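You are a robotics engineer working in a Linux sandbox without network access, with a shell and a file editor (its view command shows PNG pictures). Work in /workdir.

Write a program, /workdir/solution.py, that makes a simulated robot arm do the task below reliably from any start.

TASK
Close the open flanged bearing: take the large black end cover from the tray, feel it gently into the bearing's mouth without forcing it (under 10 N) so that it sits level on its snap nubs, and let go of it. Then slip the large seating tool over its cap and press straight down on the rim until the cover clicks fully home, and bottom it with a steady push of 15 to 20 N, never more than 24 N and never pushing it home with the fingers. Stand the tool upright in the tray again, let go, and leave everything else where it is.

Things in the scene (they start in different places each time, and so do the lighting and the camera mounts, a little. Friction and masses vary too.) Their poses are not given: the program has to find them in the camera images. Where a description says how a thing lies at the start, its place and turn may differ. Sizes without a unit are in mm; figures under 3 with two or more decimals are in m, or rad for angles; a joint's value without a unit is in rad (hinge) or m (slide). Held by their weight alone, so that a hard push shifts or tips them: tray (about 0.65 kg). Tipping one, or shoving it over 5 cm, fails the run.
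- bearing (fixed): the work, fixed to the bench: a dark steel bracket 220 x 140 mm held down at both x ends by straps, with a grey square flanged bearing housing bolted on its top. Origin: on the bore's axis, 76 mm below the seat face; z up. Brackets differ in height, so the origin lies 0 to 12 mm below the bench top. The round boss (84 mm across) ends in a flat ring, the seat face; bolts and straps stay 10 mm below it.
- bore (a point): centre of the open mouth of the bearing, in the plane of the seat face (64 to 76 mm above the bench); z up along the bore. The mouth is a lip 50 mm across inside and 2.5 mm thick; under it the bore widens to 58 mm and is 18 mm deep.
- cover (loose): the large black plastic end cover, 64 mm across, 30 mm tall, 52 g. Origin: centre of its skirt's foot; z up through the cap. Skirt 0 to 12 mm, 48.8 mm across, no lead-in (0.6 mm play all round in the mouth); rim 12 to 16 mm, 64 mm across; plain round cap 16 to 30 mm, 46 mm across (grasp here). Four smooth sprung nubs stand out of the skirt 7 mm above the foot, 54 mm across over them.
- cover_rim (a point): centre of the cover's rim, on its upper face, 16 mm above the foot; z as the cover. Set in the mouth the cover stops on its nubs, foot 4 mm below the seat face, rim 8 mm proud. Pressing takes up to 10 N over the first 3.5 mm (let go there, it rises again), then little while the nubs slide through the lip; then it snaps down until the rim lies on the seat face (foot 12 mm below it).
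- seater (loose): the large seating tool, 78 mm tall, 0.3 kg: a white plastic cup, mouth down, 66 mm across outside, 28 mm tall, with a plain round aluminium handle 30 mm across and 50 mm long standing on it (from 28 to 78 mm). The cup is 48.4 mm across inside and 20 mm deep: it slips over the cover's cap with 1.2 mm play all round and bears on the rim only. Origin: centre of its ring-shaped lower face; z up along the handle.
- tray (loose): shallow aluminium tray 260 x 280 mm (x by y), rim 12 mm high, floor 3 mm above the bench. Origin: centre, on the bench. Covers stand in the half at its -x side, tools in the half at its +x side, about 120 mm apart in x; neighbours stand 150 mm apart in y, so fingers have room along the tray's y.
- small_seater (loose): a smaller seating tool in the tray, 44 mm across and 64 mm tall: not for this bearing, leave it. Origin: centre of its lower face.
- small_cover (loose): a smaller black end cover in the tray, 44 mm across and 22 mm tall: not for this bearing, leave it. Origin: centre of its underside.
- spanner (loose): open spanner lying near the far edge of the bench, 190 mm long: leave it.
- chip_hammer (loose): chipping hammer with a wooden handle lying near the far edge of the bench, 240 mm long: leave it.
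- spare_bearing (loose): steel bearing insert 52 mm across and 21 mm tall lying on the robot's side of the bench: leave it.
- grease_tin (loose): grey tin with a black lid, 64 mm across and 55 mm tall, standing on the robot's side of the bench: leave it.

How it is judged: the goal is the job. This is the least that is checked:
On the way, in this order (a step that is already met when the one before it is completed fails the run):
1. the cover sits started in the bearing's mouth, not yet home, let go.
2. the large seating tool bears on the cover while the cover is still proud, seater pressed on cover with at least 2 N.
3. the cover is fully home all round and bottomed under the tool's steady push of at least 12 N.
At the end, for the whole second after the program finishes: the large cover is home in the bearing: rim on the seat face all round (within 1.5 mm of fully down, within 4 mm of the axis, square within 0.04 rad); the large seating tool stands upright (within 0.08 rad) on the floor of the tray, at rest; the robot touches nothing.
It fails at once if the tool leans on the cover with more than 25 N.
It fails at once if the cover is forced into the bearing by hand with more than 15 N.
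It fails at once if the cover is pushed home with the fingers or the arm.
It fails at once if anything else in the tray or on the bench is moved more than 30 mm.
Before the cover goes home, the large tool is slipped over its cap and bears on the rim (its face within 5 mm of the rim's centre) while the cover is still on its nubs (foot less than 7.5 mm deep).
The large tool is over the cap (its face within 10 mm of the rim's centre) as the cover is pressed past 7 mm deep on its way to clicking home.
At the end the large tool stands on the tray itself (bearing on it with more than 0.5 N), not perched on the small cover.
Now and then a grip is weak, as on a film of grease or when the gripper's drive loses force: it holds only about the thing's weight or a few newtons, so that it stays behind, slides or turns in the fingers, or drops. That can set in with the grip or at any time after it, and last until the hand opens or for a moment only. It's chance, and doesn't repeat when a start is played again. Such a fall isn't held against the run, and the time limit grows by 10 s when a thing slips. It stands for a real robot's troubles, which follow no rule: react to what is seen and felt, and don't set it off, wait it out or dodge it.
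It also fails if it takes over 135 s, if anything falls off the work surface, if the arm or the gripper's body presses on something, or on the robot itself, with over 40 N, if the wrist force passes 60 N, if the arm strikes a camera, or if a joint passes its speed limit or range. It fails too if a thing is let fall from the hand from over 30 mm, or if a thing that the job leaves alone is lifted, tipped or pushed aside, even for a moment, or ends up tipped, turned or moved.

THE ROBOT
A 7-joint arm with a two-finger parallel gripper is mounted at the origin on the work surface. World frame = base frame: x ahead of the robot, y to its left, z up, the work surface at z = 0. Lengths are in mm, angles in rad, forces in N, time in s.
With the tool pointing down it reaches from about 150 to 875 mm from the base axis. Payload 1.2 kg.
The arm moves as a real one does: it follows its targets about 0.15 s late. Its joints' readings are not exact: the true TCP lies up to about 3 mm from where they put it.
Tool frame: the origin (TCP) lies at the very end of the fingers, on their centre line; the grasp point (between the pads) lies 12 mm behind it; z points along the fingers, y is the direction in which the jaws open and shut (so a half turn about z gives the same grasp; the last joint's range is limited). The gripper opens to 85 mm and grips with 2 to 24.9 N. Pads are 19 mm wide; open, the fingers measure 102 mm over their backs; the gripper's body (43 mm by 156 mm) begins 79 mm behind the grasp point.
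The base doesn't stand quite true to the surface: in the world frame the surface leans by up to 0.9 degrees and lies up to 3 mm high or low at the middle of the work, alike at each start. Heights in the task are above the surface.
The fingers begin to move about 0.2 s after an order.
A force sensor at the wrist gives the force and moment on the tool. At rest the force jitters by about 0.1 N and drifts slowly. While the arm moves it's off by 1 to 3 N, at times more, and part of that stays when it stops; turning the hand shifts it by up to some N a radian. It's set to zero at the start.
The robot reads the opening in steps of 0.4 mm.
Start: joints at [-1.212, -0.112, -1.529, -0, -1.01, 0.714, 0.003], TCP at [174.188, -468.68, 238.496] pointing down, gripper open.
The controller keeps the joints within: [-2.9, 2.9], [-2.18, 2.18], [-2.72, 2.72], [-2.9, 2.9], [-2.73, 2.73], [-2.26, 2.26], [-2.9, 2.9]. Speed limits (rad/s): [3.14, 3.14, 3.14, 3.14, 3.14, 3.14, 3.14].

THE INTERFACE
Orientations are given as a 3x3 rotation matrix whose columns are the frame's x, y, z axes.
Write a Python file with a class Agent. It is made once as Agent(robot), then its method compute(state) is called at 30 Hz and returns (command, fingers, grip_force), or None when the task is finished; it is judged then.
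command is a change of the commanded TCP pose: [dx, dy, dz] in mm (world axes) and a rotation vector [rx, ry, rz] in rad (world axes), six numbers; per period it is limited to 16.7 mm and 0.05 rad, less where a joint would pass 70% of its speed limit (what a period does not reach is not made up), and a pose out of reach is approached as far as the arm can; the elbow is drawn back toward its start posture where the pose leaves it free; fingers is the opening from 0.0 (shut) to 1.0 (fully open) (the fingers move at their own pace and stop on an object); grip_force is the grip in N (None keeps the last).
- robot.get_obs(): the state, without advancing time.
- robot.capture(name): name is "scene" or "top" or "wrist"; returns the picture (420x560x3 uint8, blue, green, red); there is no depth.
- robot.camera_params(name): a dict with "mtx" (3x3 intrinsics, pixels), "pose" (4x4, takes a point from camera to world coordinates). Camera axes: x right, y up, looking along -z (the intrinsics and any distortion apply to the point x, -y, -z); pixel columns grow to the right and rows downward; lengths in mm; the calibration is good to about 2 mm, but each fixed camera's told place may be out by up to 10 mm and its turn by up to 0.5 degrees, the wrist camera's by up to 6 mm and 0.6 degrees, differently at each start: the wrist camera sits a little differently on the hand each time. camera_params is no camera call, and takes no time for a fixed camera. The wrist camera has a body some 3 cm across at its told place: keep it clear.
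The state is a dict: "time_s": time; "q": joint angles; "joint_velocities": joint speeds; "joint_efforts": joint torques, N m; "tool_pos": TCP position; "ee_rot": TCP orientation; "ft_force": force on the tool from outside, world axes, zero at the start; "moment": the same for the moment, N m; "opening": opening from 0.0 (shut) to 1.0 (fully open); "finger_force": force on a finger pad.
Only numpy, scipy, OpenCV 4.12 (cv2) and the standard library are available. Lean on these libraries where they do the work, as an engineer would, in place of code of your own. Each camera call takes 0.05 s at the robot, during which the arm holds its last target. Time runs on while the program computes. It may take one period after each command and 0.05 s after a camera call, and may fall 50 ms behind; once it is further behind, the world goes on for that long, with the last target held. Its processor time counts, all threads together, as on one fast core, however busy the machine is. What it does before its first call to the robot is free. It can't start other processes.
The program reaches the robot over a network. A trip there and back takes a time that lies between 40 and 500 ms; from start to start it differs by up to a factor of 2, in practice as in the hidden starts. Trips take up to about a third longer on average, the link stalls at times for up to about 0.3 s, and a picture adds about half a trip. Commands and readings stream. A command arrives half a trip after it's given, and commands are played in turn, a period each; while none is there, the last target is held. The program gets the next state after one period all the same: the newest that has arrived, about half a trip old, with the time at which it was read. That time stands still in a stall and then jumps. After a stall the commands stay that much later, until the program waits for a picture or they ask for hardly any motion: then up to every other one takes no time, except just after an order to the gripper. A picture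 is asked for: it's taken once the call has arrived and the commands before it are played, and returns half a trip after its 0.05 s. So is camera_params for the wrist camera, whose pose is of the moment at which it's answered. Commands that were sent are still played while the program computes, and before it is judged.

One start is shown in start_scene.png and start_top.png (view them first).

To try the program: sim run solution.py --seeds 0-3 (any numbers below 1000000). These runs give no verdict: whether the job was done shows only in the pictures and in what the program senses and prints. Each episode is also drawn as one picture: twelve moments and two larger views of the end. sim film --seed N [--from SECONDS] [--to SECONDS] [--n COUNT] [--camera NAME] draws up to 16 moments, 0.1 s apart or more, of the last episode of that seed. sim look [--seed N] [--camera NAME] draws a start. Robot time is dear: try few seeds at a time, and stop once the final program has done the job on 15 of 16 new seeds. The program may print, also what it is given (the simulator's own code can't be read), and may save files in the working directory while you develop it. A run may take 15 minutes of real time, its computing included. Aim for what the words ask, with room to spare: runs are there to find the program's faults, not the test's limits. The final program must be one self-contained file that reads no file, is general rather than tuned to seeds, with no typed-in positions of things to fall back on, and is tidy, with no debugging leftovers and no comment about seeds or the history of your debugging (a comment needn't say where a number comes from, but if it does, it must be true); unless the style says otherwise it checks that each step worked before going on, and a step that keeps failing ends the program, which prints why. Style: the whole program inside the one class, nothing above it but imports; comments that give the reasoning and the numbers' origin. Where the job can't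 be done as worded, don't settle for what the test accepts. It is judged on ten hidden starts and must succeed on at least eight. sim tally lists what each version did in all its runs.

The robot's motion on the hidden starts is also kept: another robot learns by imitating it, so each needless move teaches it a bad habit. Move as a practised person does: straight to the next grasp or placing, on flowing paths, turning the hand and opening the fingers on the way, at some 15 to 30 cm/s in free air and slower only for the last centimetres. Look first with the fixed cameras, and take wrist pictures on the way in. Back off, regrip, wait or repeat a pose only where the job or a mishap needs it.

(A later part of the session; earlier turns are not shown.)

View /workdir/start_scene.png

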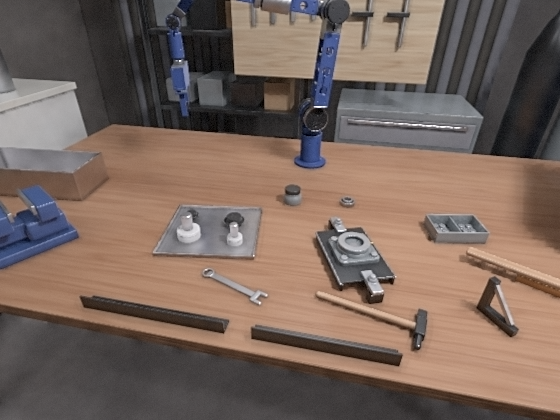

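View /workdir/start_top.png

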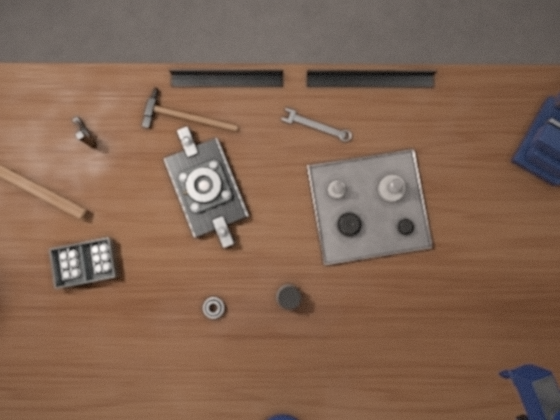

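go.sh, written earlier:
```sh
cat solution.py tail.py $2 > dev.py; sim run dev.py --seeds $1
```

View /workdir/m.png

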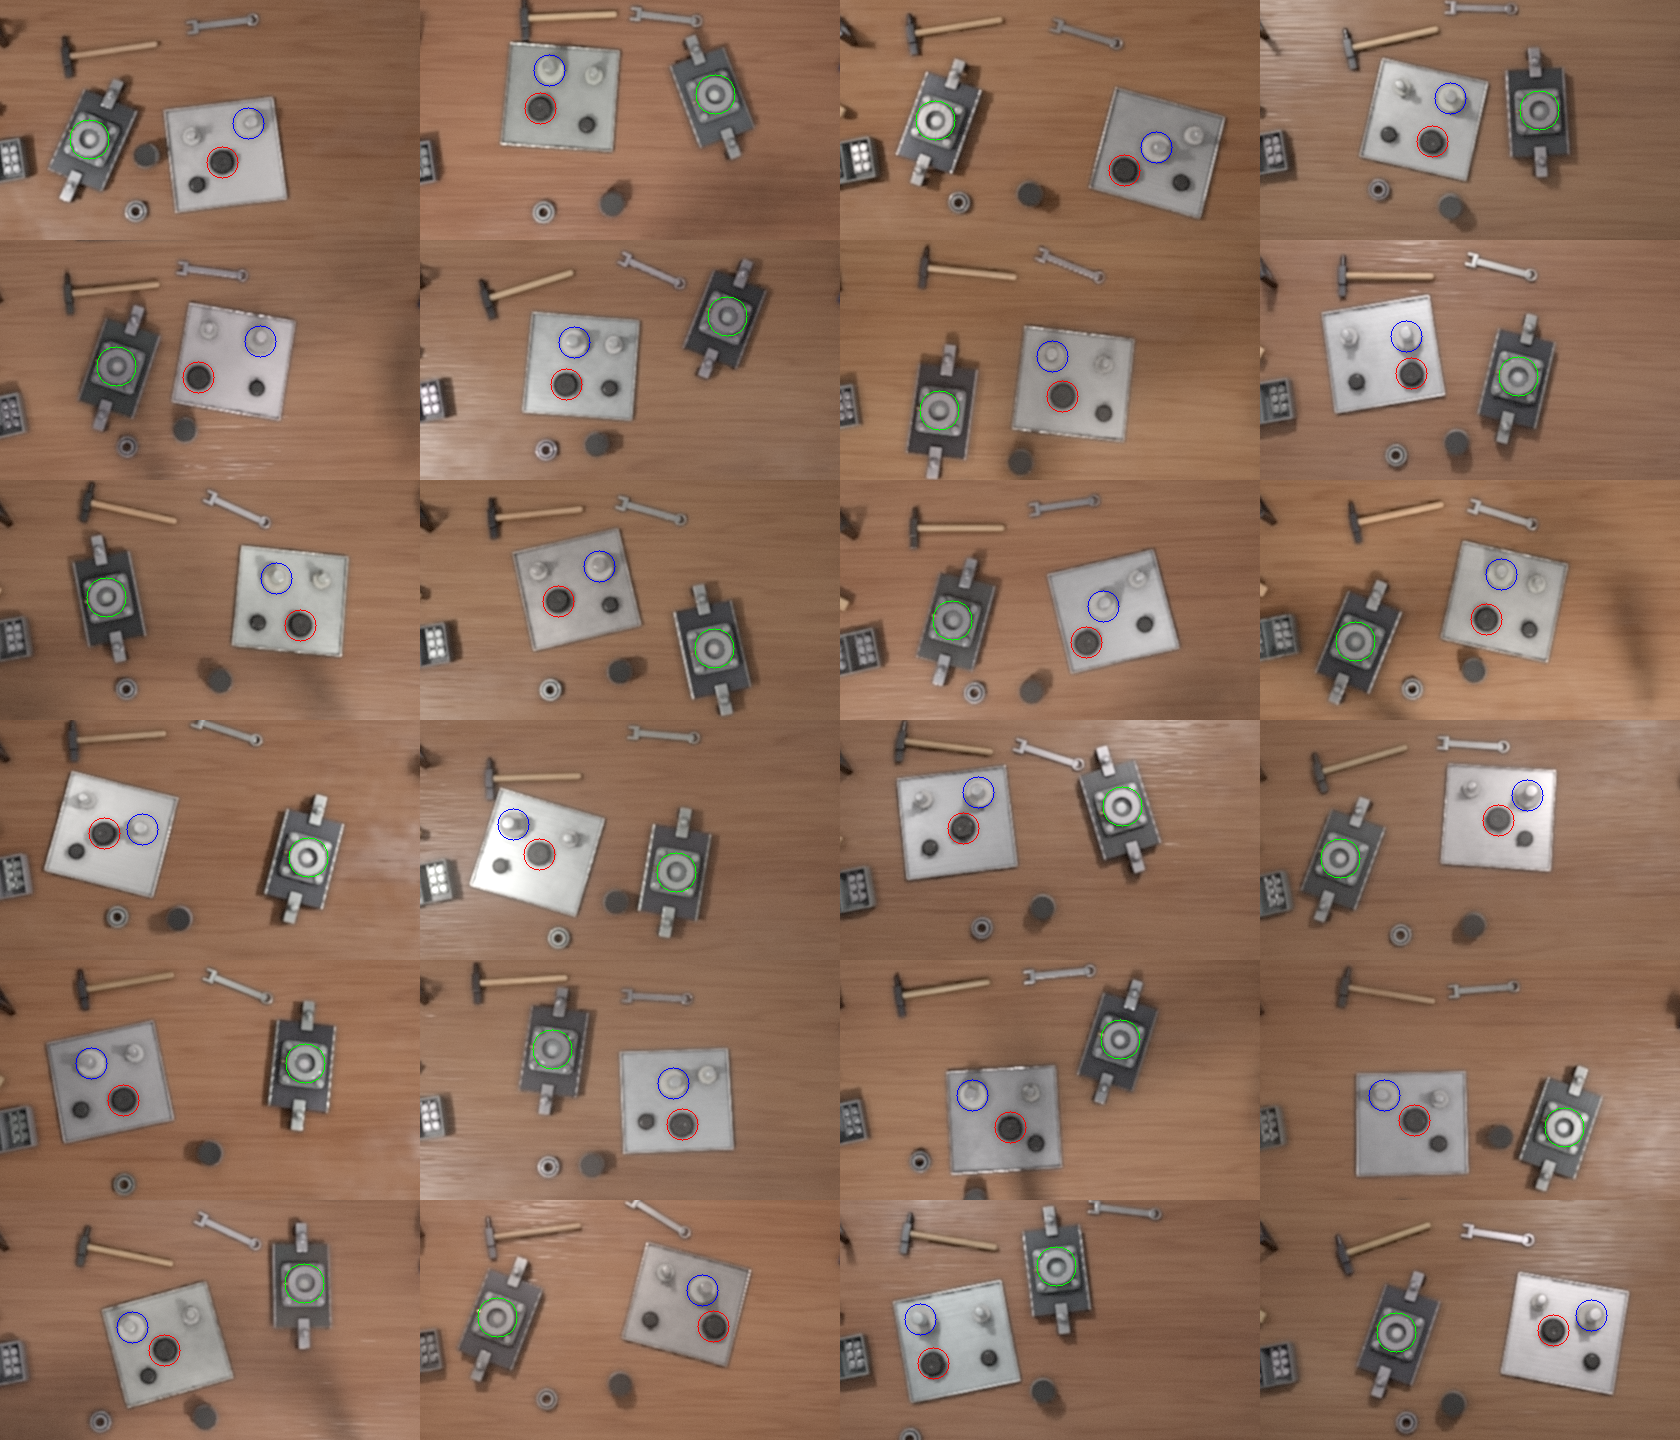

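```bash
cd /workdir; sh go.sh 0,7,13,19 2>&1 | tee o1.txt
```

```text
seed 0: ran (69.43 s, 0.61 s of it while the program computed)
  peaks (forces smoothed over 0.04 s; joint_speed as a share of its limit): {'wrist_N': 16.41, 'joint_speed': 0.36}
  printed:
         6.8 fit cover [454.55 -67.71   1.01] [-0.07 -0.05] q 0.68
        12.6 fit cover [  0.01   0.02 -18.33] [  0.02 -10.75] q 0.60
        12.6 fit seat [503.86 260.25  58.25] [0.02 0.  ] q 0.94
        17.5 ease 4.9s peak 7.0 end [ 2.73 -4.39  2.84] err [-1.75  3.15  0.29] z 74.5 r 567
             felt [ 0.48 -0.65 -2.01] onward [-0.45  0.89  0.  ]
        19.2 fit cover [506.7  259.85  58.75] [ 4.19 -1.15] q 0.46
        19.2 fit seat [504.36 258.63  58.33] [ 0.02 -0.02] q 0.76
     19.2 s  mishap: the cover does not sit on its nubs (2.6 mm off, -0.4 mm deep)
        21.7 fit cover [505.15 258.85  56.53] [-0.02  0.05] q 0.82
        24.8 fit cover [504.54 258.99  55.17] [0.07 0.1 ] q 0.82
        30.6 fit cover [  0.34   0.06 -19.34] [-0.09  6.47] q 0.72
        30.6 fit seat [504.59 258.69  58.85] [ 0.   -0.01] q 0.87
        35.5 ease 4.9s peak 3.9 end [-0.45 -3.02  2.82] err [-0.14  1.94  0.18] z 74.8 r 567
             felt [-0.18  0.16 -3.34] onward [-0.45  0.89  0.  ]
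        37.2 fit cover [504.7  259.09  55.61] [-0.97  7.02] q 0.63
        37.2 fit seat [504.44 258.78  58.88] [ 0.03 -0.05] q 0.74
     37.2 s  cover on its nubs, 3.3 mm deep, 0.4 mm off the axis
        40.5 fit tool [ 551.48 -136.47    1.26] [-0.08 -0.24] q 0.71
        46.4 fit tool [ -0.85   0.04 -34.86] [-0.05 -7.48] q 0.65
        50.3 feel 2.3s peak 0.7 end [-0.13 -0.33 -0.14] err [-0.02  0.02  1.64] z 117.2 r 567
        56.6 push 5.5s peak 18.6 end [-4.11 -2.06 18.02] err [0.84 0.56 5.87] z 98.9 r 566
        57.6 fit tool [ -0.84   0.06 -34.42] [-0.09 -9.49] q 0.59
     57.6 s  cover home (rim +1.6 mm), bottomed with 18.8 N
        62.0 fit tool [  0.04  -0.05 -37.28] [ 0.35 -3.76] q 0.55
        65.2 feel 1.9s peak 1.6 end [-0.09  0.04  1.65] err [0.06 0.07 2.08] z 37.6 r 568
        67.9 fit tool [ 552.33 -136.87    1.86] [ 0.19 -0.05] q 0.65
     67.9 s  tool stands in the tray
    saved d/r216829113.pkl trip 0.42
seed 7: ran (47.49 s, 0.38 s of it while the program computed)
  peaks (forces smoothed over 0.04 s; joint_speed as a share of its limit): {'wrist_N': 15.77, 'joint_speed': 0.22}
  printed:
         7.0 fit cover [525.28 130.16  -0.53] [ 0.   -0.05] q 0.79
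        12.2 fit cover [  0.44   0.06 -18.88] [-0.09 -6.81] q 0.76
        12.2 fit seat [ 520.92 -134.14   71.75] [-0.02  0.02] q 0.80
        16.3 ease 4.1s peak 5.8 end [0.56 2.9  3.23] err [-0.12 -1.86 -0.6 ] z 86.9 r 538
             felt [ 0.26  0.6  -3.68] onward [-0.25 -0.97  0.  ]
        17.6 fit cover [ 521.19 -133.04   69.67] [-0.16 11.02] q 0.68
        17.6 fit seat [ 520.83 -133.14   71.75] [-0.04  0.02] q 0.74
     17.6 s  cover on its nubs, 2.1 mm deep, 0.4 mm off the axis
        20.6 fit tool [621.16 143.66   0.12] [ 0.06 -0.14] q 0.71
        26.1 fit tool [  1.49   0.05 -37.57] [ 0.07 -5.03] q 0.69
        29.2 feel 1.7s peak 0.7 end [-0.    0.19  0.27] err [-0.01 -0.01  1.6 ] z 132.7 r 540
        36.0 push 6.0s peak 18.5 end [-4.16  1.42 18.05] err [ 0.66 -0.12  5.27] z 113.3 r 539
        36.8 fit tool [  1.5    0.06 -37.72] [ 0.11 -0.26] q 0.65
     36.8 s  cover home (rim -0.2 mm), bottomed with 18.6 N
        40.8 fit tool [  1.6    0.01 -37.64] [ 0.34 -7.9 ] q 0.66
        43.6 feel 1.6s peak 1.0 end [-0.04  0.04  1.54] err [0.01 0.03 2.12] z 36.5 r 639
        46.0 fit tool [622.79 143.33   0.57] [ 0.13 -0.18] q 0.66
     46.0 s  tool stands in the tray
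    saved d/r216755861.pkl trip 0.28
seed 13: ran (76.08 s, 0.53 s of it while the program computed)
  peaks (forces smoothed over 0.04 s; joint_speed as a share of its limit): {'wrist_N': 14.78, 'joint_speed': 0.23}
  printed:
         6.6 fit cover [515.11 206.32  -0.7 ] [-0.06  0.05] q 0.77
        12.0 fit cover [ -0.75  -0.05 -16.45] [0.12 4.74] q 0.55
        12.0 fit seat [ 463.9  -138.93   73.22] [-0.03  0.01] q 0.99
        16.9 ease 4.9s peak 6.7 end [0.02 4.42 3.55] err [-0.35 -2.85 -0.52] z 86.1 r 483
             felt [-0.21  0.38 -3.52] onward [-0.27 -0.96  0.  ]
        18.2 fit cover [ 464.11 -137.62   69.02] [-1.65  3.44] q 0.72
        18.2 fit seat [ 463.89 -137.91   73.2 ] [-0.03 -0.02] q 0.83
     18.2 s  cover on its nubs, 4.2 mm deep, 0.4 mm off the axis
        21.5 fit tool [529.96 289.25  -0.57] [0.01 0.02] q 0.45
     24.5 s  mishap: the fingers missed the tool
        26.5 fit tool [507.5  297.53 -12.96] [-0.01 -0.02] q 0.32
     26.5 s  mishap: the tool is not where it was expected
        28.4 fit tool [588.85 270.95  -2.24] [-0.25 -0.17] q 0.60
        30.2 fit tool [590.03 270.19   0.71] [ 0.09 -0.03] q 0.68
        36.0 fit tool [  1.05   0.02 -39.88] [-0.01 -1.52] q 0.59
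        39.3 feel 1.8s peak 0.6 end [0.03 0.19 0.47] err [-0.    0.01  1.64] z 136.5 r 485
        47.8 push 7.7s peak 17.9 end [-3.08  1.4  17.48] err [ 0.66 -0.15  4.67] z 115.6 r 485
        48.6 fit tool [  1.21   0.03 -40.17] [-0.08  0.3 ] q 0.57
     48.6 s  cover home (rim -1.8 mm), bottomed with 18.0 N
        52.9 fit tool [  0.43   0.05 -37.41] [-0.   -9.88] q 0.51
        65.9 feel 10.0s peak 1.3 end [-0.01 -0.1   1.14] err [0.73 1.7  2.09] z 43.8 r 604
     65.9 s  mishap: the tool did not meet the tray's floor
        68.9 fit tool [  5.35   0.02 -40.77] [-0.15 -6.67] q 0.49
        72.2 feel 2.0s peak 1.3 end [-0.31 -0.11  1.53] err [0.35 0.32 1.97] z 38.4 r 607
        74.6 fit tool [530.82 290.32  -0.14] [ 0.04 -0.09] q 0.77
     74.6 s  tool stands in the tray
    saved d/r216847208.pkl trip 0.29
seed 19: ran (61.1 s, 0.38 s of it while the program computed)
  peaks (forces smoothed over 0.04 s; joint_speed as a share of its limit): {'wrist_N': 15.95, 'joint_speed': 0.22}
  printed:
         7.1 fit cover [468.95  92.26  -0.03] [-0.04  0.02] q 0.85
        13.0 fit cover [  0.29   0.01 -20.42] [-0.02 11.7 ] q 0.71
        13.0 fit seat [ 449.99 -277.19   68.11] [-0.    0.02] q 0.83
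        17.7 ease 4.7s peak 5.3 end [0.97 4.82 1.98] err [-0.85 -3.08 -0.16] z 84.6 r 527
             felt [-0.68  1.08 -3.93] onward [-0.5  -0.87  0.  ]
        19.4 fit cover [ 449.66 -276.02   63.41] [-3.42 11.05] q 0.69
        19.4 fit seat [ 450.28 -275.97   68.18] [0.01 0.04] q 0.81
     19.4 s  cover on its nubs, 4.8 mm deep, 0.6 mm off the axis
        23.2 fit tool [529.77 172.74   0.15] [-0.18 -0.22] q 0.65
        29.7 fit tool [ -1.01   0.11 -36.11] [-0.18 -5.23] q 0.70
        32.9 feel 1.6s peak 1.3 end [0.03 0.18 1.39] err [0.4  0.19 1.28] z 129.5 r 527
        35.6 fit seat [ 450.2  -276.41   68.08] [-0.01  0.  ] q 0.98
     35.6 s  mishap: the tool met the top of the cap
        37.6 fit tool [ -1.02   0.1  -36.09] [-0.14 -5.58] q 0.71
        41.2 feel 2.1s peak 0.9 end [-0.48  0.39  0.19] err [-0.04 -0.05  1.67] z 127.6 r 527
        48.1 push 6.0s peak 18.6 end [-3.59  2.93 18.01] err [ 0.88 -0.54  5.19] z 109.0 r 526
        49.0 fit tool [ -0.85   0.08 -35.78] [ 0.03 -7.96] q 0.66
     49.0 s  cover home (rim +1.2 mm), bottomed with 18.5 N
        53.9 fit tool [ -0.53   0.04 -36.95] [-0.   -1.66] q 0.65
        57.0 feel 1.8s peak 1.6 end [-0.    0.12  1.68] err [-0.01  0.07  2.04] z 36.4 r 557
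        59.5 fit tool [530.12 172.7    0.38] [-0.2  -0.22] q 0.65
     59.5 s  tool stands in the tray
    saved d/r216796989.pkl trip 0.37
seed 0 drawn, picture: /workdir/pics/film_9_0.png
seed 7 drawn, picture: /workdir/pics/film_9_7.png
seed 13 drawn, picture: /workdir/pics/film_9_13.png
seed 19 drawn, picture: /workdir/pics/film_9_19.png
4 run
```

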